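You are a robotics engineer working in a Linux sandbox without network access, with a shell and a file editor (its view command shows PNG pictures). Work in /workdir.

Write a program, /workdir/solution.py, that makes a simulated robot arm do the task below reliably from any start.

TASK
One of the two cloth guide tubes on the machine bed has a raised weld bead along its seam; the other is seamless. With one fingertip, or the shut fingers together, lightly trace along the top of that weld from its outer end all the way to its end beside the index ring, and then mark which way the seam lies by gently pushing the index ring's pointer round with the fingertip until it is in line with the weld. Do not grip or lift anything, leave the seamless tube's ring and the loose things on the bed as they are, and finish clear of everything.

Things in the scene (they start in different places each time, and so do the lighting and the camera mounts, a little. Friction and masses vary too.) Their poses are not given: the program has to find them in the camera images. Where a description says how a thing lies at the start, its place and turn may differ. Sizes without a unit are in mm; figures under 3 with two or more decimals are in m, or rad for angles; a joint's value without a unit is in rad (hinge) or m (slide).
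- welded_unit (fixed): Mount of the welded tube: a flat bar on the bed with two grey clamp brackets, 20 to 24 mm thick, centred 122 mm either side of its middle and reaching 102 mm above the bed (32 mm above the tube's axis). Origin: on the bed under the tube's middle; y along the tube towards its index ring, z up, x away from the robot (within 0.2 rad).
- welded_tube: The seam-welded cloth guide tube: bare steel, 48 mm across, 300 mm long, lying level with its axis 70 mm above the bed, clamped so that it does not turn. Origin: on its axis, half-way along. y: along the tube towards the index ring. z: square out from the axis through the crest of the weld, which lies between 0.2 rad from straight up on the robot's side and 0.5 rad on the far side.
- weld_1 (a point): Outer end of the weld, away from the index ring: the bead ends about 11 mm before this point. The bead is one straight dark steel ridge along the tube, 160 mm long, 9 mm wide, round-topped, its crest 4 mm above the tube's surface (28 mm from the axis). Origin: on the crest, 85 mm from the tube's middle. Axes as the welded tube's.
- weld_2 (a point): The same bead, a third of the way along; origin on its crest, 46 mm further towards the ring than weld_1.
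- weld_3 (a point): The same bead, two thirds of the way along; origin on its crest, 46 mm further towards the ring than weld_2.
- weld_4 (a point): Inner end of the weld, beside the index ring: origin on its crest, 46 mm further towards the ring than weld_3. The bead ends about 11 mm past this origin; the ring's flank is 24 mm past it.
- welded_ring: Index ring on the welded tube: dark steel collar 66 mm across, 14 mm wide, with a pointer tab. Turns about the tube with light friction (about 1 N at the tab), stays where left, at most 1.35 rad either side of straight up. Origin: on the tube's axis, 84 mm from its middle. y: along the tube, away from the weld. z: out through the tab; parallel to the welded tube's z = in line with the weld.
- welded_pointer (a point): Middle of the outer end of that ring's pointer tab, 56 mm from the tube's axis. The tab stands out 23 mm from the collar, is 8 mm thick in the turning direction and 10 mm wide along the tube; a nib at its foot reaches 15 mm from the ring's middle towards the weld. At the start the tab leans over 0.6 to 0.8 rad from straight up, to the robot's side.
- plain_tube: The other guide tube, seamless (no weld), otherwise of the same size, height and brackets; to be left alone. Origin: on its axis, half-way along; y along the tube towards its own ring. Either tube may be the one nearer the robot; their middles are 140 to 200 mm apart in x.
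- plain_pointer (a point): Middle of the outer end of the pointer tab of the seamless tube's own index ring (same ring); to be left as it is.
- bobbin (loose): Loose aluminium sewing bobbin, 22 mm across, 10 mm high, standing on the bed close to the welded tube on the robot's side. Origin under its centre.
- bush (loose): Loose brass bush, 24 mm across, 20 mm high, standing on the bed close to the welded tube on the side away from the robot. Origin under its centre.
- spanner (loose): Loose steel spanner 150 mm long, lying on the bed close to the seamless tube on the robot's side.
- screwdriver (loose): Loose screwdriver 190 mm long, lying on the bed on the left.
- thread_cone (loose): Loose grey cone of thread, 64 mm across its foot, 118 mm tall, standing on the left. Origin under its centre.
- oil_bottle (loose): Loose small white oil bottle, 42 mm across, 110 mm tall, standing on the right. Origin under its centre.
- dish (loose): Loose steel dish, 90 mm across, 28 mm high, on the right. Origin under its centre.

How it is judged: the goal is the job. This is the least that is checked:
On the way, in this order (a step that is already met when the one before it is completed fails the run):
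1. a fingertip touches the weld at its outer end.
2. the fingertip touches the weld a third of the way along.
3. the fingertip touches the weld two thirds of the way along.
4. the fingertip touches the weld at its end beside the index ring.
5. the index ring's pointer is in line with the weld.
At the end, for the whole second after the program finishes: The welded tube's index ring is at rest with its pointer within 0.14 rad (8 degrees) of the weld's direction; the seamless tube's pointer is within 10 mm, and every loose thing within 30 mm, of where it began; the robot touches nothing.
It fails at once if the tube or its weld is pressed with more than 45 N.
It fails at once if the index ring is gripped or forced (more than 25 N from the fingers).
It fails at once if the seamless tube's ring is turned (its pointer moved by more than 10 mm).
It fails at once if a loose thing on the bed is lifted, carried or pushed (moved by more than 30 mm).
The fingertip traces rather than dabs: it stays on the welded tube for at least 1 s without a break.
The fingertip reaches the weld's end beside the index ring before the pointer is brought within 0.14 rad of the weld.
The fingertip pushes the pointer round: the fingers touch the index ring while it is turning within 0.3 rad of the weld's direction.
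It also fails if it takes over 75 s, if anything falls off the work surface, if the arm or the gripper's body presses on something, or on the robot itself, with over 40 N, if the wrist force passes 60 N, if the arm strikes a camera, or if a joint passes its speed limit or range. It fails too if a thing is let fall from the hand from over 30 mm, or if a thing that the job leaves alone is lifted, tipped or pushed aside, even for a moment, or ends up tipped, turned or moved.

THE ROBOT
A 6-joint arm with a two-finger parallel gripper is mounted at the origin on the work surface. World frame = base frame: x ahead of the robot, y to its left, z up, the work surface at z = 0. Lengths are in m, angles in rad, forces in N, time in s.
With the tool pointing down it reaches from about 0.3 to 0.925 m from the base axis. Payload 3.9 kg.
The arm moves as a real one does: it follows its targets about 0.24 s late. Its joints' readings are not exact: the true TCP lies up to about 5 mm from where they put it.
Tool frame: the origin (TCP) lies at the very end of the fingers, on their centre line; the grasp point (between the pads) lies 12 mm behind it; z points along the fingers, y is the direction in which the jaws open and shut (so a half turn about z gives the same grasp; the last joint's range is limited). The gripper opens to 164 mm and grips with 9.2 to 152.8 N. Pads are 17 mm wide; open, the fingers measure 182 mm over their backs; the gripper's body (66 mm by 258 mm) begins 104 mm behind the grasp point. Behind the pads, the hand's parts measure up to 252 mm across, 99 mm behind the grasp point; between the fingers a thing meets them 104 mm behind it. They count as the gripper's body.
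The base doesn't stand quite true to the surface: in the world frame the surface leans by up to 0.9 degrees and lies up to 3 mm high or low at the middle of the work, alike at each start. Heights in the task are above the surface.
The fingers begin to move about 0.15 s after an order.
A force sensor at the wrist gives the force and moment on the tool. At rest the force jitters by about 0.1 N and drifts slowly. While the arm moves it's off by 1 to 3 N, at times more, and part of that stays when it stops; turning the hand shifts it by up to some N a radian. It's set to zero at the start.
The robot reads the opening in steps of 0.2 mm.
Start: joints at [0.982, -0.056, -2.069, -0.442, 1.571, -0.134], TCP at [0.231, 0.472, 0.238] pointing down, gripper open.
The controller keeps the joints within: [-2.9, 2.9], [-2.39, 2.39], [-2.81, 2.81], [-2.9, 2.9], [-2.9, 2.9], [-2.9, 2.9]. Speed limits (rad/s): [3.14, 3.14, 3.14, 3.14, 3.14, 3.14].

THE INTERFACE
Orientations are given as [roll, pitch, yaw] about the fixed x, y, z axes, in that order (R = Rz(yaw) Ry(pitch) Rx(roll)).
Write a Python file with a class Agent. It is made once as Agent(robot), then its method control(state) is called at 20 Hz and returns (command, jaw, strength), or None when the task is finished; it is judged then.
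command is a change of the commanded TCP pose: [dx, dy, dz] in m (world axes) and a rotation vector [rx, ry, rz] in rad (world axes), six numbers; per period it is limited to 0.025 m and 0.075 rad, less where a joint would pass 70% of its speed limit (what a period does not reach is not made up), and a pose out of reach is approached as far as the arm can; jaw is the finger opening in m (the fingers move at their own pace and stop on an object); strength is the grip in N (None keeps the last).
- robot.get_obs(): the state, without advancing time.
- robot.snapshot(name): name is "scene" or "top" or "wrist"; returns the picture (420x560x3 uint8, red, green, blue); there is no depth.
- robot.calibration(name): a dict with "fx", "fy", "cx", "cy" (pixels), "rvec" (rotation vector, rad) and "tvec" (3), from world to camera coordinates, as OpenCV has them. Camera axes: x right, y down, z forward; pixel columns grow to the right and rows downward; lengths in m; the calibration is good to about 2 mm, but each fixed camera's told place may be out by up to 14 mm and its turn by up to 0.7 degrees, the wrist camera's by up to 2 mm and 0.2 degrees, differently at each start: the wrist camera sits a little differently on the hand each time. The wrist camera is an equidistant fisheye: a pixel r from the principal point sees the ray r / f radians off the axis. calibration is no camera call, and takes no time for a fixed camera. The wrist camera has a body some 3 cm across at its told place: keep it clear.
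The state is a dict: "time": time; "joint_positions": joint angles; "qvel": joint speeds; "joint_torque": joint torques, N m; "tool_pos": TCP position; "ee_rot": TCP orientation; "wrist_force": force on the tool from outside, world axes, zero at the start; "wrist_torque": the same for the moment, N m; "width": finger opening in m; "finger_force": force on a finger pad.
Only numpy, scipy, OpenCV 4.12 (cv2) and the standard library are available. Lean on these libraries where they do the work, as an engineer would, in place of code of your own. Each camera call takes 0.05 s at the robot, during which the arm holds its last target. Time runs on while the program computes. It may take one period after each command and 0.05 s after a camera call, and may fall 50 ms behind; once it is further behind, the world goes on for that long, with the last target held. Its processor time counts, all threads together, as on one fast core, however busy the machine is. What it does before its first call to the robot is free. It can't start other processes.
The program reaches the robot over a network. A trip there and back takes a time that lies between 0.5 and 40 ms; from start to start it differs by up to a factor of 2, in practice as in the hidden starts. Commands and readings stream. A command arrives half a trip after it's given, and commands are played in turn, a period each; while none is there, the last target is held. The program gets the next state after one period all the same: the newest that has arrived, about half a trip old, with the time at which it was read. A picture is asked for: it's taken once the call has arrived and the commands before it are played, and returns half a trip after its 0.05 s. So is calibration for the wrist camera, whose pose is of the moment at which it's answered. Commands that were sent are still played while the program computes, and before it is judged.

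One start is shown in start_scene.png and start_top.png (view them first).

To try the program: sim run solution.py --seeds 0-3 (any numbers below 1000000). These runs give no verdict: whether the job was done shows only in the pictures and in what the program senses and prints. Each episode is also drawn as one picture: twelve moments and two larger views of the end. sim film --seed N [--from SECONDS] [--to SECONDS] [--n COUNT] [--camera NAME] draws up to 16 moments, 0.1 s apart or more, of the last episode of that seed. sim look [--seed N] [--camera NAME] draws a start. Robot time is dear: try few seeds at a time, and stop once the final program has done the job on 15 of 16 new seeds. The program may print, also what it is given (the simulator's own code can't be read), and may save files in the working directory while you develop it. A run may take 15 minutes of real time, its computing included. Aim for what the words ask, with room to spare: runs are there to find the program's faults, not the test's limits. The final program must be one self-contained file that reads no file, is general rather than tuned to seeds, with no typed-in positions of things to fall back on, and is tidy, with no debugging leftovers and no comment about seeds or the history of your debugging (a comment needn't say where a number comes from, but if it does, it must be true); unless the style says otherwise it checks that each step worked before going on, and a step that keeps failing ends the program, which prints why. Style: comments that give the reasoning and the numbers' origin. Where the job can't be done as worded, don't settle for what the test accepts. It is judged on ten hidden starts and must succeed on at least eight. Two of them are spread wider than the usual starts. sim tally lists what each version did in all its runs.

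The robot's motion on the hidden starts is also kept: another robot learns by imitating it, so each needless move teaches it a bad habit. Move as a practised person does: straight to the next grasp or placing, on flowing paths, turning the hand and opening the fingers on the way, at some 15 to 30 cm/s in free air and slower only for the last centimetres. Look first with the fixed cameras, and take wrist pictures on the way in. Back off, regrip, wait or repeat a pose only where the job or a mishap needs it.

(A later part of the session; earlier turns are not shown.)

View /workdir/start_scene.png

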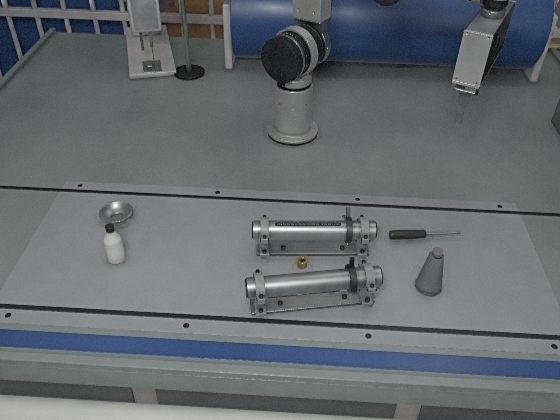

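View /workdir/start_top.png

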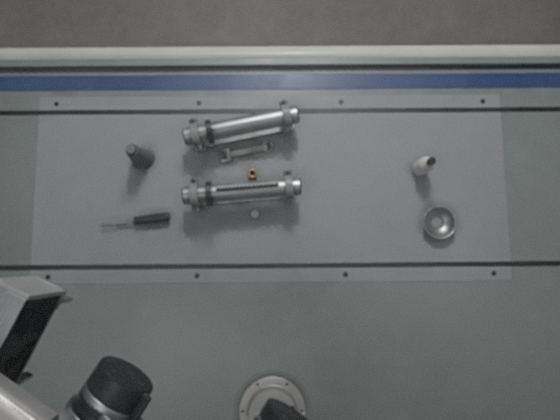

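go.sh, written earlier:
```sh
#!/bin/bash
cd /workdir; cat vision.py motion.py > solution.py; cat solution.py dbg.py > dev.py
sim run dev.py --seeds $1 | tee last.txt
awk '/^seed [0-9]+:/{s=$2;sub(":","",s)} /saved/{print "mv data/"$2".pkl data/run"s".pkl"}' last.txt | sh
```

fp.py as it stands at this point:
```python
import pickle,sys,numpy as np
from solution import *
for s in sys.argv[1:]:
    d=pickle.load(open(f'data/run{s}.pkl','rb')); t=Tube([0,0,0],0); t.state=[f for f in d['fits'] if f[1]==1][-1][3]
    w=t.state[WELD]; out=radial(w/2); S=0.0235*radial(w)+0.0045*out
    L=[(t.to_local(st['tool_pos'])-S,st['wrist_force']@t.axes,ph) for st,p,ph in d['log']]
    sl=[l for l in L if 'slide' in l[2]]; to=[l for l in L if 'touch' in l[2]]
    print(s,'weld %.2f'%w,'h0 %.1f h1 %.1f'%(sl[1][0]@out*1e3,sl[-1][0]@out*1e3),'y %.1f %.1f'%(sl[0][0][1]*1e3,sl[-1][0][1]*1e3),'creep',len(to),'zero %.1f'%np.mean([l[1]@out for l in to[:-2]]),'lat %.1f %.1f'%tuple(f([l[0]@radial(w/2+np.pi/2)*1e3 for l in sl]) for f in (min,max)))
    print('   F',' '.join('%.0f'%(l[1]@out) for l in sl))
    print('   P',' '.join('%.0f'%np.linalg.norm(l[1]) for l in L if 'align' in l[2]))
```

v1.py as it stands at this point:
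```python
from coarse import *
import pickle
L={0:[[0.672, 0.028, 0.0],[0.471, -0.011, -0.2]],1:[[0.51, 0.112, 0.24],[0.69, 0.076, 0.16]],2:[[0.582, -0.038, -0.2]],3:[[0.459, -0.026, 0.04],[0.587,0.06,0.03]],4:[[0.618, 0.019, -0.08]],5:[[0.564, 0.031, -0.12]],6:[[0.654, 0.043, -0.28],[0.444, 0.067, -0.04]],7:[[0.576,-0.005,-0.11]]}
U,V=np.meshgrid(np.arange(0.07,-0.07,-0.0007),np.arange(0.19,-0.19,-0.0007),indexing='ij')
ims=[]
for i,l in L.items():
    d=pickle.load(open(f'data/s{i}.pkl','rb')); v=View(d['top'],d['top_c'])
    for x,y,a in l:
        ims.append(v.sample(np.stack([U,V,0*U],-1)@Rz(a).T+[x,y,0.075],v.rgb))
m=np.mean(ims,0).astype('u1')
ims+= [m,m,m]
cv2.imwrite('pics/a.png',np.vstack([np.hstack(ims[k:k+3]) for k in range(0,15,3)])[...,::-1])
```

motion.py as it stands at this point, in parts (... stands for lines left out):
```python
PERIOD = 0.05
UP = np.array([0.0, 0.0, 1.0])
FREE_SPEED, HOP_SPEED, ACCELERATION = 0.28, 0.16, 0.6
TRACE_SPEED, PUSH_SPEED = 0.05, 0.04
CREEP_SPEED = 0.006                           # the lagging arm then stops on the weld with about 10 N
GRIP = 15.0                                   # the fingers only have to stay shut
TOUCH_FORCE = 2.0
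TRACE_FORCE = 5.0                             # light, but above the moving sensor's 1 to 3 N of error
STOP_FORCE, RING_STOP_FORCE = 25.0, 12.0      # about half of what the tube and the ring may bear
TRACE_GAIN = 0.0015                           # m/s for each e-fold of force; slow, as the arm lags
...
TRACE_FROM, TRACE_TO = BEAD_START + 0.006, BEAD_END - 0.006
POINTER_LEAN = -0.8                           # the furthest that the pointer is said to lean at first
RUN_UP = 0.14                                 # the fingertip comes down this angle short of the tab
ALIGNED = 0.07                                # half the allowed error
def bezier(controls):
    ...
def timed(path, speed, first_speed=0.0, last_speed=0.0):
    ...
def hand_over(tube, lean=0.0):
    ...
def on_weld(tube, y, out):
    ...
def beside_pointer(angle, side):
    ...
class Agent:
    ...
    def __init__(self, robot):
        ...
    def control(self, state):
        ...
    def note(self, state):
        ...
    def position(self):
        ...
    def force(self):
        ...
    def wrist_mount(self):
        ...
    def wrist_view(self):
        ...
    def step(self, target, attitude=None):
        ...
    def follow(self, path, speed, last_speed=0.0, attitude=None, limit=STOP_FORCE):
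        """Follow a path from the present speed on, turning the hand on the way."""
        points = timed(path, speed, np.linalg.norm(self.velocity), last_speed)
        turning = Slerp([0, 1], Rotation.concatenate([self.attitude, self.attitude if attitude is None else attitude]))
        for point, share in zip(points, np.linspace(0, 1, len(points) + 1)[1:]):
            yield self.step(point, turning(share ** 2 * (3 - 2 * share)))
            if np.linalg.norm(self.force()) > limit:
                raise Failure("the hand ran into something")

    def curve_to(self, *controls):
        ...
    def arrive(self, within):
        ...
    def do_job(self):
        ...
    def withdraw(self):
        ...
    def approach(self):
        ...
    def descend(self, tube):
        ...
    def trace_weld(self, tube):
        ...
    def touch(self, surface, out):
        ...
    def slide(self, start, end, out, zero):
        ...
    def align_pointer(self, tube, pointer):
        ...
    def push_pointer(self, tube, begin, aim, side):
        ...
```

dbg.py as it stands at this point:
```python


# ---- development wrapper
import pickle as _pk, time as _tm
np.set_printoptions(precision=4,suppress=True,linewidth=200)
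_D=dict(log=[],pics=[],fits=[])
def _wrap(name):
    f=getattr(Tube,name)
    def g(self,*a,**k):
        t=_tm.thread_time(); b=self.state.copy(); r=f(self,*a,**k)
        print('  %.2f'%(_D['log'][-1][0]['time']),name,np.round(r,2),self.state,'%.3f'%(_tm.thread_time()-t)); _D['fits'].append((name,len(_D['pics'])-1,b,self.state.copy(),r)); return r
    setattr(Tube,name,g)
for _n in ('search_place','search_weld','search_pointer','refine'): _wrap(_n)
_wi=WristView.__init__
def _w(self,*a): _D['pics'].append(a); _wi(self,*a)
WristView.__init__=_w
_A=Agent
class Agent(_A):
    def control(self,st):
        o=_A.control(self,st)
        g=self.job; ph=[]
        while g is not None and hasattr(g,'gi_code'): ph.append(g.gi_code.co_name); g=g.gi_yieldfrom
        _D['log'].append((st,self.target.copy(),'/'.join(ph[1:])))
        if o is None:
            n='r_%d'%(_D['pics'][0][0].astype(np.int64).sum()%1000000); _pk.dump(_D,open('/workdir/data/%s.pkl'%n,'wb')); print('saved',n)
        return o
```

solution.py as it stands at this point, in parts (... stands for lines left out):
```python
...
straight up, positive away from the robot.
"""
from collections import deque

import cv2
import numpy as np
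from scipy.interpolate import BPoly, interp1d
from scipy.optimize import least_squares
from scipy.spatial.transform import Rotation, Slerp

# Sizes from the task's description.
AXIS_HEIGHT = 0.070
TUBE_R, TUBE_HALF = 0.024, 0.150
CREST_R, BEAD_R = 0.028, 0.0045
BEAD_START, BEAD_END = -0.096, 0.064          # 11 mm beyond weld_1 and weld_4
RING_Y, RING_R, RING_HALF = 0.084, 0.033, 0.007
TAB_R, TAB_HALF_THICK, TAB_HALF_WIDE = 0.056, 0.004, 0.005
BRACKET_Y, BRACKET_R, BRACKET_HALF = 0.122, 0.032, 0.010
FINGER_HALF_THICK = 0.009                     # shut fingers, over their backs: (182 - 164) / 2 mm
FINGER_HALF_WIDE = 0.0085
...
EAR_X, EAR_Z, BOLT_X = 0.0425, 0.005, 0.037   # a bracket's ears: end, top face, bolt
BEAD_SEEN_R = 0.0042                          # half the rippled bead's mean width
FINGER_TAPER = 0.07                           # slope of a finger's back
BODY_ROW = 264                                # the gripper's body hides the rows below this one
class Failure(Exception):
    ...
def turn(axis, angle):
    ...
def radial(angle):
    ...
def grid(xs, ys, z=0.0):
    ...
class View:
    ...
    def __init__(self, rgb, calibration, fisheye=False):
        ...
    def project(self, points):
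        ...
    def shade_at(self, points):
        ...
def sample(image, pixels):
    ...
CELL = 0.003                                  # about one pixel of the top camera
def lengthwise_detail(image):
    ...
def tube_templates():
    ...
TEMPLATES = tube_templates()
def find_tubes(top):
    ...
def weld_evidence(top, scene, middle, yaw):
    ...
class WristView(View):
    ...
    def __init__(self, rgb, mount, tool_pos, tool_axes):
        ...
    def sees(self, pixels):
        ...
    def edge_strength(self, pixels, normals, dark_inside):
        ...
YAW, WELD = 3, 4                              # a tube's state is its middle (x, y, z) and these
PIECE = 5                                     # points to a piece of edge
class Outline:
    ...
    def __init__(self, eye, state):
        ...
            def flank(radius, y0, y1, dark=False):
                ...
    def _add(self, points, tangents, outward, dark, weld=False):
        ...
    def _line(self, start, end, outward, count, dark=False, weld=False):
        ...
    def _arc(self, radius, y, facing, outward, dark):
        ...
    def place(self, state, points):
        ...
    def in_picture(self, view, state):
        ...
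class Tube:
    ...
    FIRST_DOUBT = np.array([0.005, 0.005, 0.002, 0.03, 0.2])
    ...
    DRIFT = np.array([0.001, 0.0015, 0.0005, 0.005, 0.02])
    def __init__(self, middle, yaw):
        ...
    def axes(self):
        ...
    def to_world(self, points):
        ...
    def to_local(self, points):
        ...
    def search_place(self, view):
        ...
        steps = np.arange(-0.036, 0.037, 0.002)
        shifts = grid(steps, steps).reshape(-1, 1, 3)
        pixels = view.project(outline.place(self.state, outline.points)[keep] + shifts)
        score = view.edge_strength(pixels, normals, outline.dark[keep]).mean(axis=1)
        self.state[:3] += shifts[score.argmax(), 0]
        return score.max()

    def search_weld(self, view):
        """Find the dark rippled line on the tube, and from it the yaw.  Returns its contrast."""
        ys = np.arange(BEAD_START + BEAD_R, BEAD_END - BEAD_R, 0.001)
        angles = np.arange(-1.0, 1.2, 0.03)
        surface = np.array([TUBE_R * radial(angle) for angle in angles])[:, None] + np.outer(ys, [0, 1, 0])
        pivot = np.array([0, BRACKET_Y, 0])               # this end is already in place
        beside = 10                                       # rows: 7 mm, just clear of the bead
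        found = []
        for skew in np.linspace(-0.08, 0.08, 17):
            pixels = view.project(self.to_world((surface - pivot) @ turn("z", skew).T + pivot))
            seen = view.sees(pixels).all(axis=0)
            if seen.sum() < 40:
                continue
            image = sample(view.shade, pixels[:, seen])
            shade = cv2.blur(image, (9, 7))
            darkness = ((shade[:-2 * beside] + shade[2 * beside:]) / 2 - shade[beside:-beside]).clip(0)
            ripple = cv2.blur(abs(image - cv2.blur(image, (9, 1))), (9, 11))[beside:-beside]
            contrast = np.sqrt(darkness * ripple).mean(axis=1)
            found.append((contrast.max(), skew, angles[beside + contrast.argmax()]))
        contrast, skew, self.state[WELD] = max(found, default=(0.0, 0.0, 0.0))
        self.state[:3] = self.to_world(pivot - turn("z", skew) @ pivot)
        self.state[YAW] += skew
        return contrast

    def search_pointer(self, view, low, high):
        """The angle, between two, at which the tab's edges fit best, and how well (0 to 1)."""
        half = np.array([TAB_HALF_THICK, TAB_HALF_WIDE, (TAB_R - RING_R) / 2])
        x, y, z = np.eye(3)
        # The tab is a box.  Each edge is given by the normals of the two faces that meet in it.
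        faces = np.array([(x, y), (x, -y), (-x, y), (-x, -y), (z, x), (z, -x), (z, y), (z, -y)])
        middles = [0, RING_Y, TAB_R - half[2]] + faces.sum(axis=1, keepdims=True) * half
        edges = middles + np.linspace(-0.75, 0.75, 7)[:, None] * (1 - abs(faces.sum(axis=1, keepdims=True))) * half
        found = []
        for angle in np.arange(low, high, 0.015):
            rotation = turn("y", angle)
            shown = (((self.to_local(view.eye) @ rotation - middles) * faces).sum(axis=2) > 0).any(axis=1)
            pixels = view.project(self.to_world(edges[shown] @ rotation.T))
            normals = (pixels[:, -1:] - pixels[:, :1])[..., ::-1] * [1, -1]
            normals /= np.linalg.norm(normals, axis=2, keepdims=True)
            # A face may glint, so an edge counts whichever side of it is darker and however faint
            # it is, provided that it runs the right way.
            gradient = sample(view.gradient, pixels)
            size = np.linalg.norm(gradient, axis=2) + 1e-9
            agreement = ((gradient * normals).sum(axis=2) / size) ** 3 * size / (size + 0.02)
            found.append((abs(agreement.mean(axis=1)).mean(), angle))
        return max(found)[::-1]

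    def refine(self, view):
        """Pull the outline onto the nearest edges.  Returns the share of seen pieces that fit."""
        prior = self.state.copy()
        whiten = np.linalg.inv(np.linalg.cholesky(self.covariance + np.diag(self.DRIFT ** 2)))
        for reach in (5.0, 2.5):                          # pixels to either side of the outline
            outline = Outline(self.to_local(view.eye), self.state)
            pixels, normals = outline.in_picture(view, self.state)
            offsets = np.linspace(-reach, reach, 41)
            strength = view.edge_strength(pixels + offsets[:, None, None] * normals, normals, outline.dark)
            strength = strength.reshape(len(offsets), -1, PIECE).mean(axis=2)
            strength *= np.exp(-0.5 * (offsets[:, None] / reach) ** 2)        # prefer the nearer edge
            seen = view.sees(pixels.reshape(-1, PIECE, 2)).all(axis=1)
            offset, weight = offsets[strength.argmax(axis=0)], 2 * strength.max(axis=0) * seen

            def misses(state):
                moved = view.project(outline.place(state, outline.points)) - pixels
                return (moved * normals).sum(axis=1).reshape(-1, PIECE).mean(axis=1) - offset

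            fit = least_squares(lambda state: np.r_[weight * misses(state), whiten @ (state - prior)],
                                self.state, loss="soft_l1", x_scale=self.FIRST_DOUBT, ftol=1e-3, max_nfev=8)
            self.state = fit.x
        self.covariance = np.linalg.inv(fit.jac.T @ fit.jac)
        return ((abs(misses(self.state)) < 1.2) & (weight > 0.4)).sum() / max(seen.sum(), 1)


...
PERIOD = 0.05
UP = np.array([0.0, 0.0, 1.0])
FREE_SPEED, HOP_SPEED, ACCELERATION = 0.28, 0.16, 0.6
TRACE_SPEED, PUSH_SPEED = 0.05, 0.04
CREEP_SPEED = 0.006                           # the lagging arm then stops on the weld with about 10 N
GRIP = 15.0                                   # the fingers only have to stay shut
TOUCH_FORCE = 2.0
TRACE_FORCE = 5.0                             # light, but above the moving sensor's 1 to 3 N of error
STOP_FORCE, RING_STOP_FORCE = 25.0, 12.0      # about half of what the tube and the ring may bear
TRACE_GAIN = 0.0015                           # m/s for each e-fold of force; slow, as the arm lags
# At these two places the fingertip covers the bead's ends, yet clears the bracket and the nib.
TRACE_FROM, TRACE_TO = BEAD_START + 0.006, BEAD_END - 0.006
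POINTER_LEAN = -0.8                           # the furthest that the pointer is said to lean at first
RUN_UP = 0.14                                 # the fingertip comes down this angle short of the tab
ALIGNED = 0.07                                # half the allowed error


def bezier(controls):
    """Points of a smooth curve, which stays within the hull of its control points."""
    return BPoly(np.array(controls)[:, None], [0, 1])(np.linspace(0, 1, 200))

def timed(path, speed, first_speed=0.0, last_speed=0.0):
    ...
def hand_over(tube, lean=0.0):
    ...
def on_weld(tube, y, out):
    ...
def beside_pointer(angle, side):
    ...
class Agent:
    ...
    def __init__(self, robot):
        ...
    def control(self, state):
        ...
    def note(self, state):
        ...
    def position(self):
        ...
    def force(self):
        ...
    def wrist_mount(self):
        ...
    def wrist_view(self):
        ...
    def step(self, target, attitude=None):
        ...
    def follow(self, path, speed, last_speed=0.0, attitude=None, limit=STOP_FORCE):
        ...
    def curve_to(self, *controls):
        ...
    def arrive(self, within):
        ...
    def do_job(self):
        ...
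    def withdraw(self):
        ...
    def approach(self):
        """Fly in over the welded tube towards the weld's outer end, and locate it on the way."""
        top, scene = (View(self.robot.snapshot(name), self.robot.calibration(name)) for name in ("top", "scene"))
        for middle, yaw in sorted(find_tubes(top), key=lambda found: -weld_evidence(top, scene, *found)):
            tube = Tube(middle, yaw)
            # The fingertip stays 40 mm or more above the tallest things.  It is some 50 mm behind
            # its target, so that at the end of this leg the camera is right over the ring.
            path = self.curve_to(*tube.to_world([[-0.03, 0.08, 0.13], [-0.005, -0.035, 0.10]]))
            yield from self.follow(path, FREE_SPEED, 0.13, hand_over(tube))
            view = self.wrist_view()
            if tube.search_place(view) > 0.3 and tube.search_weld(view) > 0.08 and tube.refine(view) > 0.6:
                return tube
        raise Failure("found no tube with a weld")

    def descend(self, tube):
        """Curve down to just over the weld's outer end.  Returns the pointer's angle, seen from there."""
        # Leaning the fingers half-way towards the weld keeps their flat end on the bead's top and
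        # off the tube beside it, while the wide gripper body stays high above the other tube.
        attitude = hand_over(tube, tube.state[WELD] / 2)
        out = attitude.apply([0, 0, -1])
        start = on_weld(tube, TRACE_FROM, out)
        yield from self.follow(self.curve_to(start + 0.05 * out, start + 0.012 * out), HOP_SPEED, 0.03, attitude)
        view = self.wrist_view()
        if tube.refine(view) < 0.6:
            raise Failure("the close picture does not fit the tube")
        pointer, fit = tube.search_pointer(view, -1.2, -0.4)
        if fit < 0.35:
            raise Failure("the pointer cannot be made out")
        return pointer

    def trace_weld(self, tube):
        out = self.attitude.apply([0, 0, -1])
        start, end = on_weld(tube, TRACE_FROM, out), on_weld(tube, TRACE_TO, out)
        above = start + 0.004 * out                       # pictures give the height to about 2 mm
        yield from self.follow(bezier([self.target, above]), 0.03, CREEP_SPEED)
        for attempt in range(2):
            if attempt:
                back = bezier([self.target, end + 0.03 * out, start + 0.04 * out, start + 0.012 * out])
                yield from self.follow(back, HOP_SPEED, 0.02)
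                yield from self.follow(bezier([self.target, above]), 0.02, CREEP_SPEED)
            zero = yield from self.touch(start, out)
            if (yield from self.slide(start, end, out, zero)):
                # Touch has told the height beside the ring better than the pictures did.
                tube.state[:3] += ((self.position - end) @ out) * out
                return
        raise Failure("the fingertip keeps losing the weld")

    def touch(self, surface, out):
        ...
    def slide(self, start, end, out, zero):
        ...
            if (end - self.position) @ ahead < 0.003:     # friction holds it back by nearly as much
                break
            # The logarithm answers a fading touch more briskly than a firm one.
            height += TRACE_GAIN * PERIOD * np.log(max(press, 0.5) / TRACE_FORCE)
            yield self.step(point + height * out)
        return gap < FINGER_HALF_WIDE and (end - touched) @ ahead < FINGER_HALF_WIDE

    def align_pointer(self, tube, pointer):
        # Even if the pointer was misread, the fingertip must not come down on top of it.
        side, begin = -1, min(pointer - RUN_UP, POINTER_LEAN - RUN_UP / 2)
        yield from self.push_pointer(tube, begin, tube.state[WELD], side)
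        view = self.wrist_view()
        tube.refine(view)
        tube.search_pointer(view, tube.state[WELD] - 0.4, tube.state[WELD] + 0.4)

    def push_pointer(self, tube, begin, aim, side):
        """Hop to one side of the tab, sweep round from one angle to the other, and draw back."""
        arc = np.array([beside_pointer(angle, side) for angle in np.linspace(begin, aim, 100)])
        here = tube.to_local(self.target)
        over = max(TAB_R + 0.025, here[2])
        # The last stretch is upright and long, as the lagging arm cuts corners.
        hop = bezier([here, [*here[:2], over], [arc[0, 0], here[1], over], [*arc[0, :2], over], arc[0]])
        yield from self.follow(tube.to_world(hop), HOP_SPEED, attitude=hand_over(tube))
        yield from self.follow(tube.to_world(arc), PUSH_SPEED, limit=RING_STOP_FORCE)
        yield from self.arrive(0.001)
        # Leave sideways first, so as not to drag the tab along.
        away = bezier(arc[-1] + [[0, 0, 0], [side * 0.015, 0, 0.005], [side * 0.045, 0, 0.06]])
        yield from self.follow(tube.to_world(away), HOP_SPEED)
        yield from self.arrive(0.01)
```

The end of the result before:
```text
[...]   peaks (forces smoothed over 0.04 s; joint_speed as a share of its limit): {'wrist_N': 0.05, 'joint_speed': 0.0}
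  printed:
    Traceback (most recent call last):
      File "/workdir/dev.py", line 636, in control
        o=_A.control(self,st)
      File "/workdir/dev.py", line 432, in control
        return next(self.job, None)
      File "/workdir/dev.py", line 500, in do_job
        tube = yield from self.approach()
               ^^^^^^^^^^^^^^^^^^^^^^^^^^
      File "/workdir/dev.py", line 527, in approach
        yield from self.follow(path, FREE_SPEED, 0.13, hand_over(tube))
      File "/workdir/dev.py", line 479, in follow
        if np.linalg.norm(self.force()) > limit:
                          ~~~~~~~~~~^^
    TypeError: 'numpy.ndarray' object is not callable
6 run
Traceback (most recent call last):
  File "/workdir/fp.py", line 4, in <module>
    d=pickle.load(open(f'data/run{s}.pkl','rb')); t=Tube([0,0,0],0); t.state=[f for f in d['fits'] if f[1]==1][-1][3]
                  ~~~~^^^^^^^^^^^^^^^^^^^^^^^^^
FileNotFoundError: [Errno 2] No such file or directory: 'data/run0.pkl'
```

```bash
cd /workdir; sed -i 's/self.force()/self.force/' motion.py; ./go.sh 0 && grep -q "seed 0: ran" last.txt && ./go.sh 27,52,20,4,35; python3 fp.py 0 27 52 20 4 35
cat > v5.py <<'E'
from solution import *
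import pickle,sys
L=[]
for s in sys.argv[1:]:
    d=pickle.load(open(f'data/run{s}.pkl','rb')); t=Tube([0,0,0],0); t.state=d['fits'][-1][3][:5]; v=WristView(*d['pics'][-1])
    c=v.project(t.to_world([0,.075,.03])); z=cv2.convertScaleAbs(cv2.resize(cv2.getRectSubPix(v.rgb,(81,81),tuple(c)),None,fx=5,fy=5,interpolation=cv2.INTER_CUBIC),alpha=1.5)
    for a in(-1,1):
        for b in(-1,1):
            p=(v.project(t.to_world(turn('y',t.state[WELD])@[a*.004,.084+b*.005,.056]))-c+40.5)*5; cv2.circle(z,tuple(p.astype(int)),2,(255,0,0),-1)
    cv2.putText(z,'%s w=%.2f'%(s,t.state[WELD]),(3,18),0,.6,(0,0,255),2); L.append(z)
L+=[L[0]*0]*(-len(L)%4)
cv2.imwrite('pics/a.png',np.vstack([np.hstack(L[k:k+4]) for k in range(0,len(L),4)])[...,::-1])
E
python3 v5.py 0 27 52 20 4 35 901 902 9018 9027
```

View /workdir/pics/a.png

```text
seed 0: ran (14.13 s, 0.17 s of it while the program computed)
  peaks (forces smoothed over 0.04 s; joint_speed as a share of its limit): {'wrist_N': 14.73, 'joint_speed': 0.27}
  printed:
      2.58 search_place 0.55 [ 0.4626 -0.0204  0.07   -0.2     0.    ] 0.016
      2.58 search_weld 0.22 [ 0.4699 -0.0216  0.07   -0.14    0.23  ] 0.024
      2.58 refine 0.93 [ 0.4646 -0.0211  0.071  -0.1882  0.3934] 0.014
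      3.33 refine 0.94 [ 0.4635 -0.0198  0.0706 -0.1976  0.4253] 0.010
      3.33 search_pointer [-0.62  0.76] [ 0.4635 -0.0198  0.0706 -0.1976  0.4253] 0.006
      12.73 refine 1.0 [ 0.4634 -0.0188  0.0686 -0.1983  0.4256] 0.017
      12.73 search_pointer [0.4  0.59] [ 0.4634 -0.0188  0.0686 -0.1983  0.4256] 0.007
    saved r_843757
seed 0 drawn, picture: /workdir/pics/film_23_0.png
1 run
seed 27: ran (14.38 s, 0.17 s of it while the program computed)
  peaks (forces smoothed over 0.04 s; joint_speed as a share of its limit): {'wrist_N': 12.54, 'joint_speed': 0.24}
  printed:
      3.23 search_place 0.5 [ 0.6948 -0.0821  0.07   -0.05    0.    ] 0.024
      3.23 search_weld 0.24 [ 0.6912 -0.0819  0.07   -0.08    0.41  ] 0.031
      3.23 refine 0.95 [ 0.6919 -0.0817  0.0693 -0.076   0.4415] 0.020
      3.92 refine 0.92 [ 0.6912 -0.0817  0.0697 -0.0773  0.4638] 0.019
      3.92 search_pointer [-0.71  0.69] [ 0.6912 -0.0817  0.0697 -0.0773  0.4638] 0.009
      12.98 refine 0.93 [ 0.6918 -0.0816  0.0712 -0.0768  0.4578] 0.017
      12.98 search_pointer [0.46 0.47] [ 0.6918 -0.0816  0.0712 -0.0768  0.4578] 0.006
    saved r_284052
seed 52: ran (13.45 s, 0.19 s of it while the program computed)
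  peaks (forces smoothed over 0.04 s; joint_speed as a share of its limit): {'wrist_N': 14.42, 'joint_speed': 0.23}
  printed:
      2.70 search_place 0.57 [ 0.5801  0.0051  0.07   -0.2     0.    ] 0.039
      2.70 search_weld 0.23 [ 0.5837  0.0044  0.07   -0.17    0.26  ] 0.029
      2.70 refine 0.98 [ 0.5802  0.0046  0.0685 -0.197   0.3992] 0.018
      3.45 refine 0.96 [ 0.5793  0.0057  0.0665 -0.1991  0.4303] 0.016
      3.45 search_pointer [-0.6   0.71] [ 0.5793  0.0057  0.0665 -0.1991  0.4303] 0.009
      12.05 refine 0.95 [ 0.5797  0.005   0.0698 -0.2001  0.4308] 0.017
      12.05 search_pointer [0.39 0.56] [ 0.5797  0.005   0.0698 -0.2001  0.4308] 0.009
    saved r_90117
seed 20: ran (13.52 s, 0.16 s of it while the program computed)
  peaks (forces smoothed over 0.04 s; joint_speed as a share of its limit): {'wrist_N': 9.65, 'joint_speed': 0.27}
  printed:
      2.97 search_place 0.5 [ 0.598 -0.055  0.07   0.     0.   ] 0.039
      2.97 search_weld 0.15 [ 0.5992 -0.055   0.07    0.01    0.17  ] 0.027
      2.97 refine 0.98 [ 0.5988 -0.0549  0.0714  0.0018  0.1269] 0.016
      3.62 refine 0.94 [ 0.5993 -0.0538  0.0685  0.0023  0.1038] 0.018
      3.62 search_pointer [-0.68  0.72] [ 0.5993 -0.0538  0.0685  0.0023  0.1038] 0.011
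      12.12 refine 0.89 [ 0.5994 -0.0543  0.0698  0.0015  0.1028] 0.015
      12.12 search_pointer [-0.21  0.4 ] [ 0.5994 -0.0543  0.0698  0.0015  0.1028] 0.007
    saved r_928703
seed 4: ran (13.04 s, 0.18 s of it while the program computed)
  peaks (forces smoothed over 0.04 s; joint_speed as a share of its limit): {'wrist_N': 11.97, 'joint_speed': 0.27}
  printed:
      2.29 search_place 0.5 [ 0.4364  0.0453  0.07   -0.2     0.    ] 0.036
      2.29 search_weld 0.12 [ 0.4425  0.0442  0.07   -0.15    0.11  ] 0.030
      2.29 refine 0.96 [ 0.4403  0.0452  0.0675 -0.1641  0.1203] 0.021
      3.09 refine 0.98 [ 0.4394  0.0448  0.0682 -0.1708  0.1378] 0.020
      3.09 search_pointer [-0.62  0.68] [ 0.4394  0.0448  0.0682 -0.1708  0.1378] 0.010
      11.64 refine 0.93 [ 0.4397  0.0456  0.0684 -0.1704  0.1365] 0.015
      11.64 search_pointer [-0.04  0.47] [ 0.4397  0.0456  0.0684 -0.1704  0.1365] 0.008
    saved r_230229
seed 35: ran (14.1 s, 0.13 s of it while the program computed)
  peaks (forces smoothed over 0.04 s; joint_speed as a share of its limit): {'wrist_N': 11.17, 'joint_speed': 0.31}
  printed:
      3.24 search_place 0.53 [ 0.5599 -0.1776  0.07    0.2     0.    ] 0.018
      3.24 search_weld 0.17 [ 0.5563 -0.1782  0.07    0.17    0.62  ] 0.022
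      3.24 refine 0.88 [ 0.5559 -0.178   0.0687  0.1624  0.6223] 0.011
      3.99 refine 0.81 [ 0.5561 -0.1777  0.0682  0.1675  0.5978] 0.011
      3.99 search_pointer [-0.6   0.72] [ 0.5561 -0.1777  0.0682  0.1675  0.5978] 0.005
      12.69 refine 0.91 [ 0.5571 -0.1774  0.0707  0.1682  0.5956] 0.017
      12.69 search_pointer [0.59 0.51] [ 0.5571 -0.1774  0.0707  0.1682  0.5956] 0.009
    saved r_935300
seed 4 drawn, picture: /workdir/pics/film_28_4.png
seed 20 drawn, picture: /workdir/pics/film_28_20.png
seed 27 drawn, picture: /workdir/pics/film_28_27.png
seed 35 drawn, picture: /workdir/pics/film_28_35.png
seed 52 drawn, picture: /workdir/pics/film_28_52.png
5 run
0 weld 0.43 h0 -3.0 h1 -1.8 y -89.9 54.8 creep 29 zero -0.1 lat -0.1 0.3
   F 5 11 12 12 12 10 10 9 9 8 9 9 8 8 8 8 8 7 7 7 6 5 4 4 3 2 2 2 2 2 2 2 2 3 5 6 7 7 8 8 9 8 9 8 9 8 8 8 8 8 8 7 7 7 7 7 7 7 7 6 7 7 6 7 6 6
   P 7 6 4 4 1 1 2 1 1 1 1 2 2 1 1 1 1 1 2 2 2 1 1 0 1 1 1 1 1 1 0 1 1 1 1 1 0 1 2 1 1 1 1 1 1 1 2 2 1 2 1 1 2 2 2 2 2 2 2 2 2 2 2 2 2 1 1 1 1 1 1 1 1 1 1 1 1 1 1 1 1 1 1 1 1 1
27 weld 0.46 h0 1.3 h1 2.2 y -89.9 54.4 creep 15 zero -0.1 lat 0.1 1.0
   F 3 5 6 7 7 8 7 7 6 7 7 6 6 6 6 6 7 6 6 6 6 6 6 6 6 7 6 6 6 6 6 6 6 6 6 6 6 6 6 6 7 7 7 7 7 7 7 6 6 6 6 6 6 6 7 7 7 8 8 9 10 10 10 9 9 8 8 8 8 7 6
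   P 8 7 7 5 1 2 1 2 2 1 1 1 1 0 1 1 1 2 1 1 1 1 1 1 1 1 1 1 1 1 1 0 1 0 1 1 2 2 2 1 1 2 1 1 1 1 1 1 1 2 1 2 1 1 1 2 1 1 1 2 2 2 1 1 1 1 1 1 1 1 1 1 1 1 1 1 1 1 1 1 1 1 0 0 1 1 1 1
52 weld 0.43 h0 2.7 h1 4.0 y -89.9 55.0 creep 11 zero 0.0 lat 0.0 0.3
   F 7 10 11 12 11 11 9 6 4 4 4 4 4 4 4 4 4 5 5 5 5 6 7 7 6 6 6 6 7 7 7 7 7 7 7 7 7 7 7 7 7 7 6 7 6 7 6 6 6 6 6 7 7 7 7 7 7 7 6 6 7 7 6 6 6 6
   P 7 7 6 8 3 2 2 2 2 2 1 1 1 1 1 1 1 1 1 1 1 1 1 0 1 1 1 1 1 1 1 1 0 0 1 1 0 0 1 1 2 1 1 1 1 1 2 1 1 2 1 1 1 1 1 1 1 1 1 1 1 2 2 2 1 1 1 1 1 1 1 1 1 1 1 1 2 1 1 1 1 1 0 1 1 1 0
20 weld 0.10 h0 1.1 h1 1.8 y -90.0 54.6 creep 15 zero 0.1 lat 0.2 0.4
   F 2 3 5 6 6 5 6 6 5 5 5 5 5 6 5 6 6 6 6 5 6 6 6 6 6 6 6 7 7 7 7 7 7 7 6 7 7 7 7 7 7 7 7 7 7 7 7 7 7 6 7 7 7 7 7 7 7 7 7 7 7 7 7 7 7 7 6 6
   P 8 7 6 1 1 1 1 2 1 1 1 1 1 2 1 1 1 2 2 1 2 1 1 1 1 1 1 1 1 1 1 1 0 0 0 0 2 2 2 1 1 1 1 2 1 1 1 2 2 1 1 1 2 2 1 1 2 1 1 2 2 1 1 1 0 1 1 1 1 1 1 1 2 1 1 1 1 1
4 weld 0.14 h0 -0.5 h1 0.7 y -89.9 55.0 creep 20 zero -0.0 lat 0.1 0.4
   F 2 6 11 11 10 7 7 5 4 4 4 4 4 4 5 5 5 7 6 7 7 7 7 8 8 8 8 8 7 7 7 7 6 6 6 6 6 7 6 6 6 7 6 7 7 7 7 7 7 7 7 7 7 7 7 7 7 7 7 6 6 6 6 6 6 6
   P 7 7 8 7 3 2 2 2 1 2 1 2 1 1 1 1 1 1 1 1 1 1 1 1 1 1 1 1 0 1 1 0 0 0 1 0 0 1 1 1 1 1 1 1 1 1 2 1 1 1 1 1 1 1 1 1 1 1 1 1 1 1 1 1 1 1 1 1 1 1 1 1 0 1 1 1 1 1 0
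35 weld 0.60 h0 2.9 h1 3.2 y -90.0 54.3 creep 11 zero -0.2 lat -0.1 0.4
   F 5 8 10 10 8 5 5 5 5 4 5 5 4 5 5 4 4 4 5 4 4 4 5 5 5 5 6 5 5 5 5 6 5 5 5 5 5 5 5 5 5 5 5 6 5 5 5 5 5 5 5 5 5 5 5 6 6 5 5 5 5 5 5 5 5
   P 6 6 5 3 1 1 2 2 2 1 1 2 1 1 1 1 1 1 1 2 2 1 1 0 1 1 1 1 1 1 1 1 1 1 1 0 0 0 1 1 1 1 1 1 2 1 1 1 1 1 2 1 1 1 1 1 1 1 1 1 1 2 1 2 2 2 2 1 2 1 2 1 1 1 1 1 1 1 1 1 1 1 1 1 1 0 0 0 0 1 1
```

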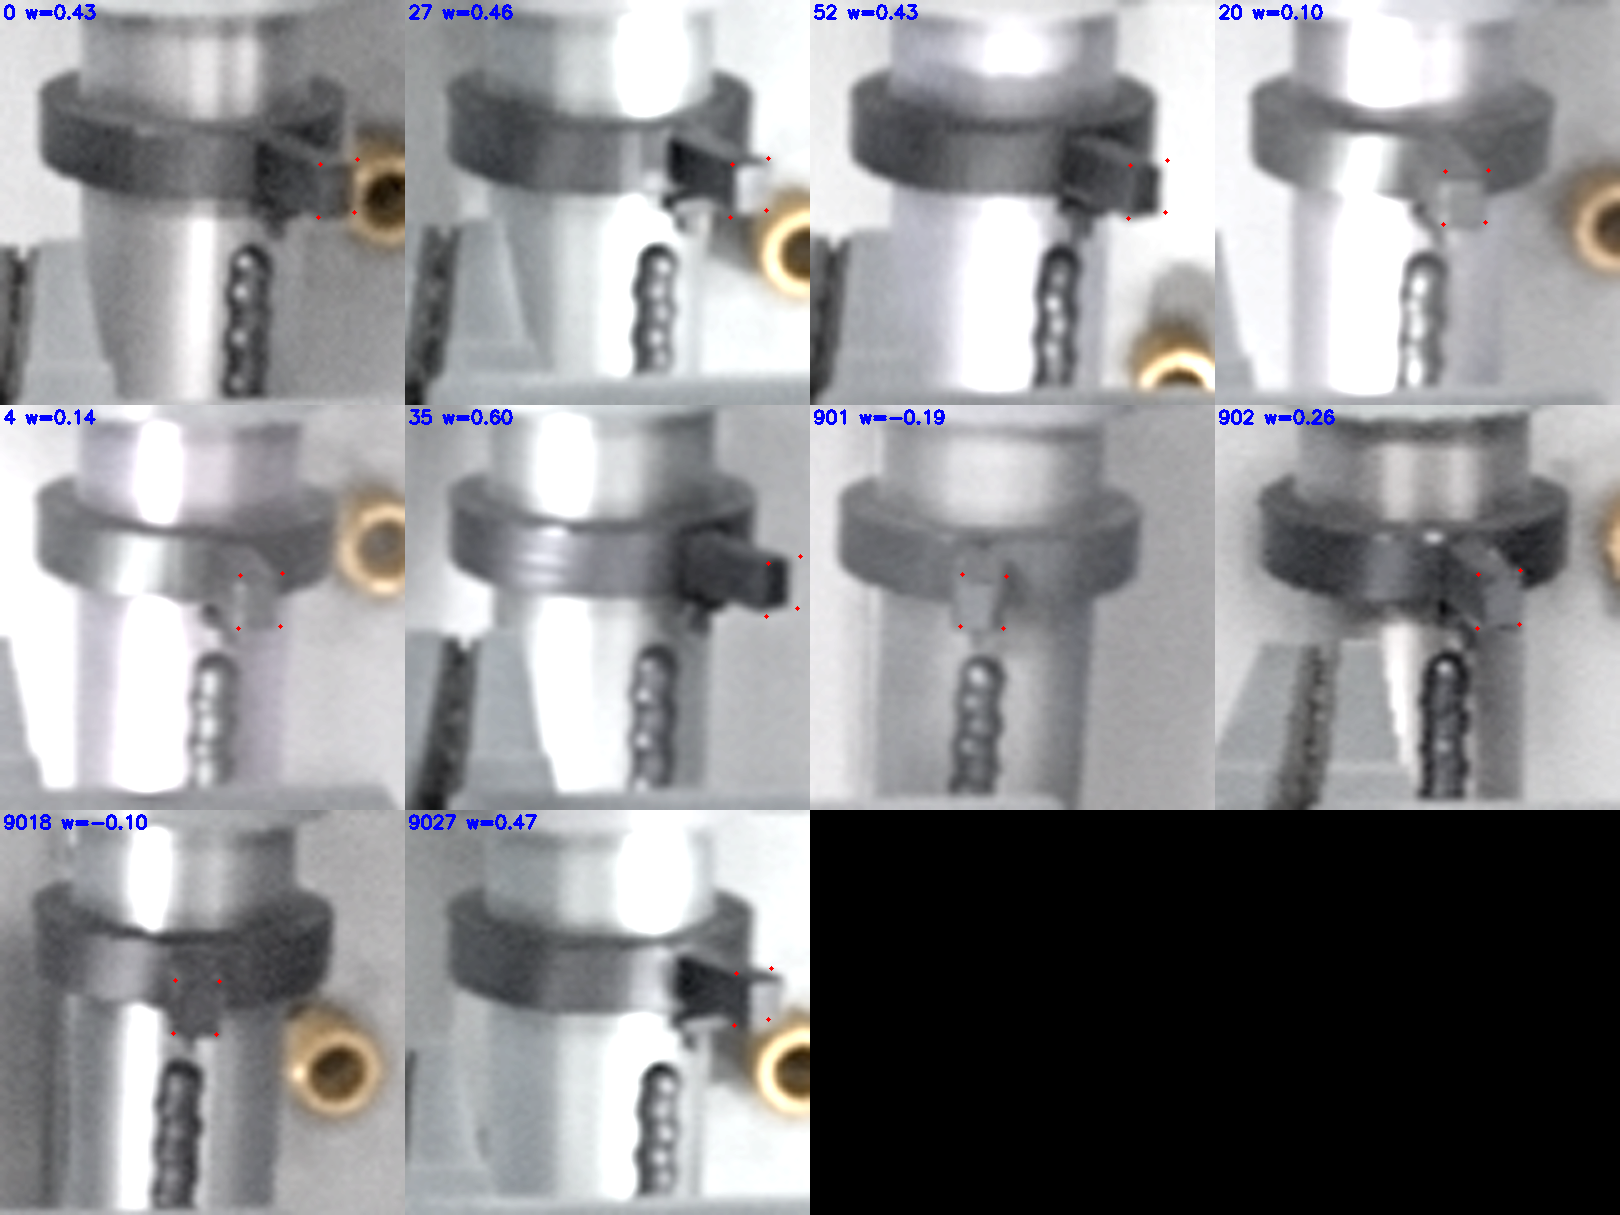

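```bash
cd /workdir; cat > t3.py <<'E'
from solution import *
import pickle,glob
np.set_printoptions(precision=2,suppress=True,linewidth=220)
def tab_score(v,t,ang):
    R=turn('y',ang); eye=t.to_local(v.eye)@R
    half = np.array([TAB_HALF_THICK, TAB_HALF_WIDE, (TAB_R - RING_R) / 2]); middle = np.array([0, RING_Y, TAB_R - half[2]]); x,y,z=np.eye(3)
    P=[]
    for a, b in ((x, y), (x, -y), (-x, y), (-x, -y), (z, x), (z, -x), (z, y), (z, -y)):
        e=middle+(a+b)*half; s=eye-e
        if s@a>0 or s@b>0: P.append(e+np.linspace(-.75,.75,7)[:,None]*(1-abs(a+b))*half)
    out=[]
    for dy in (-.0006,0,.0006):
        px=v.project(t.to_world(np.array(P)@R.T+[0,dy,0])); n=(px[:,-1:]-px[:,:1])[...,::-1]*[1,-1]; n/=np.linalg.norm(n,axis=-1,keepdims=True)
        g=sample(v.gradient,px); m=np.linalg.norm(g,axis=-1); c=(g*n).sum(-1)/(m+1e-9)
        e=abs((c**3*m/(m+0.02)).mean(1)); w=abs(n[:,0,1])
        g2=g*[.4,1]; n2=n*[.4,1]; n2/=np.linalg.norm(n2,axis=-1,keepdims=True); m2=np.linalg.norm(g2,axis=-1); c2=(g2*n2).sum(-1)/(m2+1e-9); e2=abs((c2**3*m2/(m2+0.02)).mean(1))
        out.append([e.mean(),np.average(e,weights=w+.3),np.average(e,weights=w+.1),e2.mean(),np.average(e2,weights=w+.5),np.sqrt(e2).mean()**2])
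    return np.r_[out[1],np.max(out,0)[[1,3,4]]]
for f in sorted(glob.glob('data/run*.pkl')):
    d=pickle.load(open(f,'rb')); t=Tube([0,0,0],0); t.state=d['fits'][-1][3][:5]; v=WristView(*d['pics'][-1])
    A=np.arange(-.45,.451,0.015); S=np.array([tab_score(v,t,a+t.state[WELD]) for a in A]); near=abs(A)<.07; far=abs(A)>.1
    print(f[8:-4].ljust(5),' | '.join('%5.2f %.2f %.2f'%(A[s.argmax()],s[near].max(),s[near].max()/s[far].max()) for s in S.T))
for s in (0,27,52,20,4,35,901,902,9018):
    d=pickle.load(open(f'data/run{s}.pkl','rb')); k=int(str(s)[2:]) if s>900 else s
    e=pickle.load(open(f'data/s{k}.pkl','rb')); g=d['fits'][0][2]; T=sorted(find_tubes(View(e['top'],e['top_c'])),key=lambda q:abs(q[0][0]-g[0]))
    v=WristView(*d['pics'][0]); t=Tube(T[1][0]+d['fits'][2][3][:3]-T[0][0],T[1][1]); print(s,np.round([t.search_place(v),t.search_weld(v),t.refine(v)],3).tolist())
E
OMP_NUM_THREADS=1 python3 t3.py
```

```text
0     -0.01 0.59 1.39 | -0.03 0.58 1.37 | -0.03 0.58 1.34 | -0.03 0.57 1.35 | -0.03 0.62 1.27 | -0.03 0.54 1.42 | -0.03 0.58 1.22 | -0.03 0.57 1.17 | -0.03 0.62 1.10
20    -0.31 0.36 0.91 | -0.06 0.35 1.16 | -0.06 0.34 1.12 | -0.45 0.29 0.88 |  0.42 0.30 0.86 | -0.45 0.26 0.84 | -0.04 0.44 1.25 | -0.04 0.36 1.04 | -0.01 0.40 1.12
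27     0.02 0.47 1.26 |  0.02 0.46 1.24 |  0.02 0.45 1.22 |  0.00 0.47 1.35 |  0.00 0.48 1.25 |  0.00 0.41 1.35 |  0.00 0.49 1.29 |  0.02 0.52 1.40 |  0.02 0.55 1.36
35    -0.01 0.51 1.38 | -0.01 0.46 1.17 | -0.07 0.45 1.11 | -0.01 0.50 1.23 | -0.07 0.50 1.07 | -0.01 0.46 1.29 | -0.04 0.47 1.17 | -0.06 0.50 1.20 | -0.06 0.53 1.10
4     -0.18 0.36 0.77 | -0.16 0.34 0.85 | -0.16 0.33 0.89 | -0.18 0.30 0.88 | -0.16 0.31 0.86 | -0.18 0.27 0.84 | -0.16 0.39 0.99 | -0.18 0.33 0.96 | -0.16 0.36 0.98
52    -0.04 0.56 1.34 | -0.04 0.57 1.29 | -0.04 0.57 1.28 | -0.04 0.53 1.17 | -0.04 0.58 1.11 | -0.04 0.49 1.16 | -0.04 0.57 1.21 | -0.03 0.54 1.10 | -0.04 0.58 1.04
901   -0.03 0.38 1.06 |  0.11 0.29 0.80 |  0.11 0.26 0.72 |  0.21 0.28 0.85 |  0.21 0.25 0.66 |  0.21 0.25 0.83 | -0.04 0.39 1.06 | -0.04 0.34 1.03 |  0.21 0.34 0.91
9018   0.00 0.45 1.39 |  0.02 0.44 1.66 |  0.02 0.45 1.67 |  0.02 0.34 1.14 |  0.02 0.40 1.17 |  0.00 0.31 1.26 |  0.02 0.44 1.65 |  0.02 0.34 1.14 |  0.02 0.40 1.17
902    0.00 0.45 1.10 | -0.01 0.46 1.20 | -0.01 0.47 1.25 | -0.01 0.45 1.41 | -0.01 0.50 1.41 |  0.03 0.41 1.38 | -0.01 0.46 1.10 | -0.01 0.45 1.32 | -0.01 0.50 1.26
9027   0.05 0.48 1.49 |  0.05 0.42 1.56 |  0.05 0.41 1.54 |  0.06 0.51 1.37 |  0.06 0.51 1.38 |  0.06 0.47 1.40 |  0.06 0.48 1.32 |  0.06 0.56 1.36 |  0.06 0.57 1.27
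0 [0.536, 0.074, 0.909]
27 [0.499, 0.036, 0.597]
52 [0.568, 0.038, 0.906]
20 [0.467, 0.053, 0.9]
4 [0.471, 0.038, 0.933]
35 [0.3, 0.077, 0.479]
901 [0.493, 0.04, 0.712]
902 [0.0, 0.104, 0.737]
9018 [0.555, 0.0, 0.952]
```

```bash
cd /workdir; python3 - <<'E'
def cut(a,b,new):
    global s
    i=s.index(a); j=s.index(b,i) if b else len(s); s=s[:i]+new+s[j:]
def rep(a,b):
    global s
    assert a in s,a
    s=s.replace(a,b)
s=open('vision.py').read()
cut("    def search_weld","    def search_pointer",'''    def search_weld(self, view):
        """Find the dark rippled line on the tube, and from it the yaw.  Returns its contrast."""
        eye = self.to_local(view.eye)
        facing = np.arctan2(eye[0], eye[2])
        # The side of the tube that faces the camera, in rows that look evenly spaced from there.
        across = np.arange(-0.026, 0.026, 0.0007)
        surface = grid(across, np.arange(BEAD_START + BEAD_R, BEAD_END - BEAD_R, 0.001))
        surface[..., 2] = np.sqrt((TUBE_R ** 2 - surface[..., 0] ** 2).clip(0))
        pivot = np.array([0, BRACKET_Y, 0])               # this end is already in place
        surface = surface @ turn("y", facing).T - pivot
        beside = 8                                        # rows: 5.6 mm, just clear of the bead
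        found = []
        for skew in np.linspace(-0.08, 0.08, 17):
            pixels = view.project(self.to_world(surface @ turn("z", skew).T + pivot))
            seen = view.sees(pixels).all(axis=0)
            if seen.sum() < 40:
                continue
            image = sample(view.shade, pixels[:, seen])
            inside, outside = (uniform_filter1d(image.mean(axis=1), rows) for rows in (11, 3))
            darkness = (outside[:-2 * beside] + outside[2 * beside:]) / 2 - inside[beside:-beside]
            ripple = uniform_filter1d(abs(image - cv2.blur(image, (9, 1))).mean(axis=1), 11)
            contrast = np.sqrt(darkness.clip(0) * ripple[beside:-beside])
            found.append((contrast.max(), skew, across[beside + contrast.argmax()]))
        contrast, skew, offset = max(found, default=(0.0, 0.0, 0.0))
        self.state[:3] = self.to_world(pivot - turn("z", skew) @ pivot)
        self.state[YAW] += skew
        self.state[WELD] = facing + np.arcsin(offset / TUBE_R)
        return contrast

''')
rep("from scipy.optimize","from scipy.ndimage import uniform_filter1d\nfrom scipy.optimize")
rep('''    def search_pointer(self, view, low, high):
        """The angle, between two, at which the tab's edges fit best, and how well (0 to 1)."""''','''    def pointer_fit(self, view, angles):
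        """How well (0 to 1) the tab's edges fit the picture at each of the angles."""''')
rep("""        found = []
        for angle in np.arange(low, high, 0.015):""","""        fits = []
        for angle in angles:""")
rep("""            found.append((abs(agreement.mean(axis=1)).mean(), angle))
        return max(found)[::-1]""","""            # Edges up and down the picture count for less: so run the highlights on the tube.
            fits.append(np.average(abs(agreement.mean(axis=1)), weights=0.7 + abs(normals[:, 0, 1])))
        return np.array(fits)""")
rep("""Returns the share of seen pieces that fit.\"\"\"""","""Returns the share of them that fit,
        for the weld or for the rest, whichever is worse.\"\"\"""")
rep("""        return ((abs(misses(self.state)) < 1.2) & (weight > 0.4)).sum() / max(seen.sum(), 1)""","""        good = (abs(misses(self.state)) < 1.5) & (weight > 0.3)
        return min(good[part].sum() / max(seen[part].sum(), 1)
                   for part in (outline.weld[::PIECE], ~outline.weld[::PIECE]))""")
open('vision.py','w').write(s)

s=open('motion.py').read()
rep("TRACE_FORCE = 5.0                             # light, but above","TRACE_FORCE = 5.5                             # light, but above")
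rep("""        for middle, yaw in sorted(find_tubes(top), key=lambda found: -weld_evidence(top, scene, *found)):
            tube = Tube(middle, yaw)
""","""        tubes = [(weld_evidence(top, scene, *found), Tube(*found)) for found in find_tubes(top)]
        for evidence, tube in sorted(tubes, key=lambda pair: -pair[0]):
""")
rep("""            if tube.search_place(view) > 0.3 and tube.search_weld(view) > 0.08 and tube.refine(view) > 0.6:
""","""            tube.search_place(view)
            # In sample pictures this sum was about 0.2 or more with a weld, and 0.1 without.
            if evidence + tube.search_weld(view) > 0.15 and tube.refine(view) > GOOD_FIT:
""")
rep("tube.refine(view) < 0.6","tube.refine(view) < GOOD_FIT")
rep("ALIGNED = 0.07 ","GOOD_FIT = 0.5                                # share of an outline's edges that must be found\nALIGNED = 0.07 ")
cut("        pointer, fit = tube.search_pointer","    def trace_weld",'''        angles = np.arange(-1.2, -0.4, 0.015)             # generously around the stated range
        fit = tube.pointer_fit(view, angles)
        if fit.max() < 0.35:                              # half of what the tab usually scores here
            raise Failure("the pointer cannot be made out")
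        return angles[fit.argmax()]

''')
cut("    def align_pointer","    def push_pointer",'''    def align_pointer(self, tube, pointer):
        """Push the pointer into line with the weld, and again only if it is then seen to be off."""
        # Even if the pointer was misread, the fingertip must not come down on top of it.
        side, begin = -1, min(pointer - RUN_UP, POINTER_LEAN - RUN_UP / 2)
        aim = tube.state[WELD]
        for _ in range(3):
            yield from self.push_pointer(tube, begin, aim, side)
            views = yield from self.draw_back(tube, side)
            # Against the shiny tube one picture may mislead, but false matches shift between two.
            angles = np.arange(-1.35, 1.35, 0.015)        # the ring's whole travel
            fit = np.zeros_like(angles)
            for view in views:
                tube.refine(view)
                fit += uniform_filter1d(tube.pointer_fit(view, angles), 3)
            errors = angles - tube.state[WELD]
            if fit[abs(errors) < ALIGNED].max() > 0.87 * fit.max():
                return
            error = errors[fit.argmax()]
            side = np.sign(error)
            begin = angles[fit.argmax()] + side * RUN_UP
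            # Only a small part of the miss is allowed for, in case it was an accident.
            aim = tube.state[WELD] - side * ALIGNED / 2
        raise Failure(f"the pointer is still {error:+.2f} rad off the weld")

''')
rep("sweep round from one angle to the other, and draw back.","and sweep round from one angle to the other.")
cut("        # Leave sideways first",None,'''
    def draw_back(self, tube, side):
        """Rise clear of everything, towards the robot.  Returns two pictures taken on the way."""
        here = tube.to_local(self.target)
        # The fingertip leaves sideways, so as not to drag the tab along.
        away = bezier(here + [[0, 0, 0], [side * 0.015, 0, 0.005], [side * 0.02, 0, 0.045], [-0.06, 0, 0.06]])
        yield from self.follow(tube.to_world(away), HOP_SPEED, HOP_SPEED)
        first = self.wrist_view()
        yield from self.follow(self.curve_to(tube.to_world(here + [-0.125, 0, 0.075])), HOP_SPEED)
        yield from self.arrive(0.01)
        return first, self.wrist_view()
''')
open('motion.py','w').write(s)

s=open('dbg.py').read()
rep("'search_pointer',","'pointer_fit',")
rep("name,np.round(r,2),","name,np.round(r if name!='pointer_fit' else [a[1][r.argmax()],r.max()],2),")
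open('dbg.py','w').write(s)
E
cat vision.py motion.py > solution.py
cat > t4.py <<'E'
from solution import *
import pickle,glob
np.set_printoptions(precision=3,suppress=True,linewidth=220)
rng=np.random.default_rng(0)
for f in sorted(glob.glob('data/run*.pkl')):
    d=pickle.load(open(f,'rb')); g=d['fits'][2][3]; V=[WristView(*p) for p in d['pics'][:2]]; R=[]
    for k in range(8):
        t=Tube([*(g[:2]+rng.uniform(-.028,.028,2)),.07],g[3]+rng.uniform(-.06,.06)); t.search_place(V[0]); c=t.search_weld(V[0]); a=t.state.copy(); q=t.refine(V[0]); q2=t.refine(V[1])
        R.append([c,q,q2,*abs(a-t.state)[3:],*t.state])
    R=np.array(R); print(f[8:-4].ljust(5),'min',R[:,:3].min(0),'search err',R[:,3:5].max(0),'spread',np.ptp(R[:,5:],axis=0)*[1e3,1e3,1e3,1,1])
E
OMP_NUM_THREADS=1 python3 t4.py;  sed -i '/^for f in sorted/,/print(f\[8/d' t3.py; OMP_NUM_THREADS=1 python3 t3.py
```

```text
0     min [0.208 0.976 0.885] search err [0.02  0.087] spread [0.39  0.287 0.506 0.002 0.016]
20    min [0.147 1.    0.964] search err [0.01 0.04] spread [0.093 1.216 3.19  0.001 0.009]
27    min [0.219 0.952 0.923] search err [0.015 0.072] spread [0.77  1.175 2.777 0.002 0.012]
35    min [0.13  0.8   0.727] search err [0.046 0.295] spread [1.422 0.283 0.4   0.018 0.046]
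4     min [0.096 0.976 0.963] search err [0.021 0.123] spread [0.145 0.106 0.179 0.001 0.006]
52    min [0.235 0.976 0.926] search err [0.009 0.057] spread [0.244 0.104 0.279 0.001 0.01 ]
901   min [0.161 0.952 0.923] search err [0.022 0.051] spread [0.129 0.072 0.159 0.001 0.006]
9018  min [0.199 0.929 0.962] search err [0.022 0.041] spread [0.236 0.141 0.168 0.002 0.012]
902   min [0.187 0.929 1.   ] search err [0.019 0.103] spread [0.272 0.151 0.237 0.002 0.013]
9027  min [0.22  0.952 0.917] search err [0.013 0.13 ] spread [0.722 1.193 2.636 0.003 0.014]
0 [0.536, 0.069, 0.962]
27 [0.499, 0.037, 0.5]
52 [0.568, 0.042, 0.952]
20 [0.467, 0.056, 0.905]
4 [0.471, 0.038, 0.976]
35 [0.3, 0.074, 0.489]
901 [0.493, 0.041, 0.857]
902 [0.0, 0.105, 0.5]
9018 [0.555, 0.0, 0.0]
```

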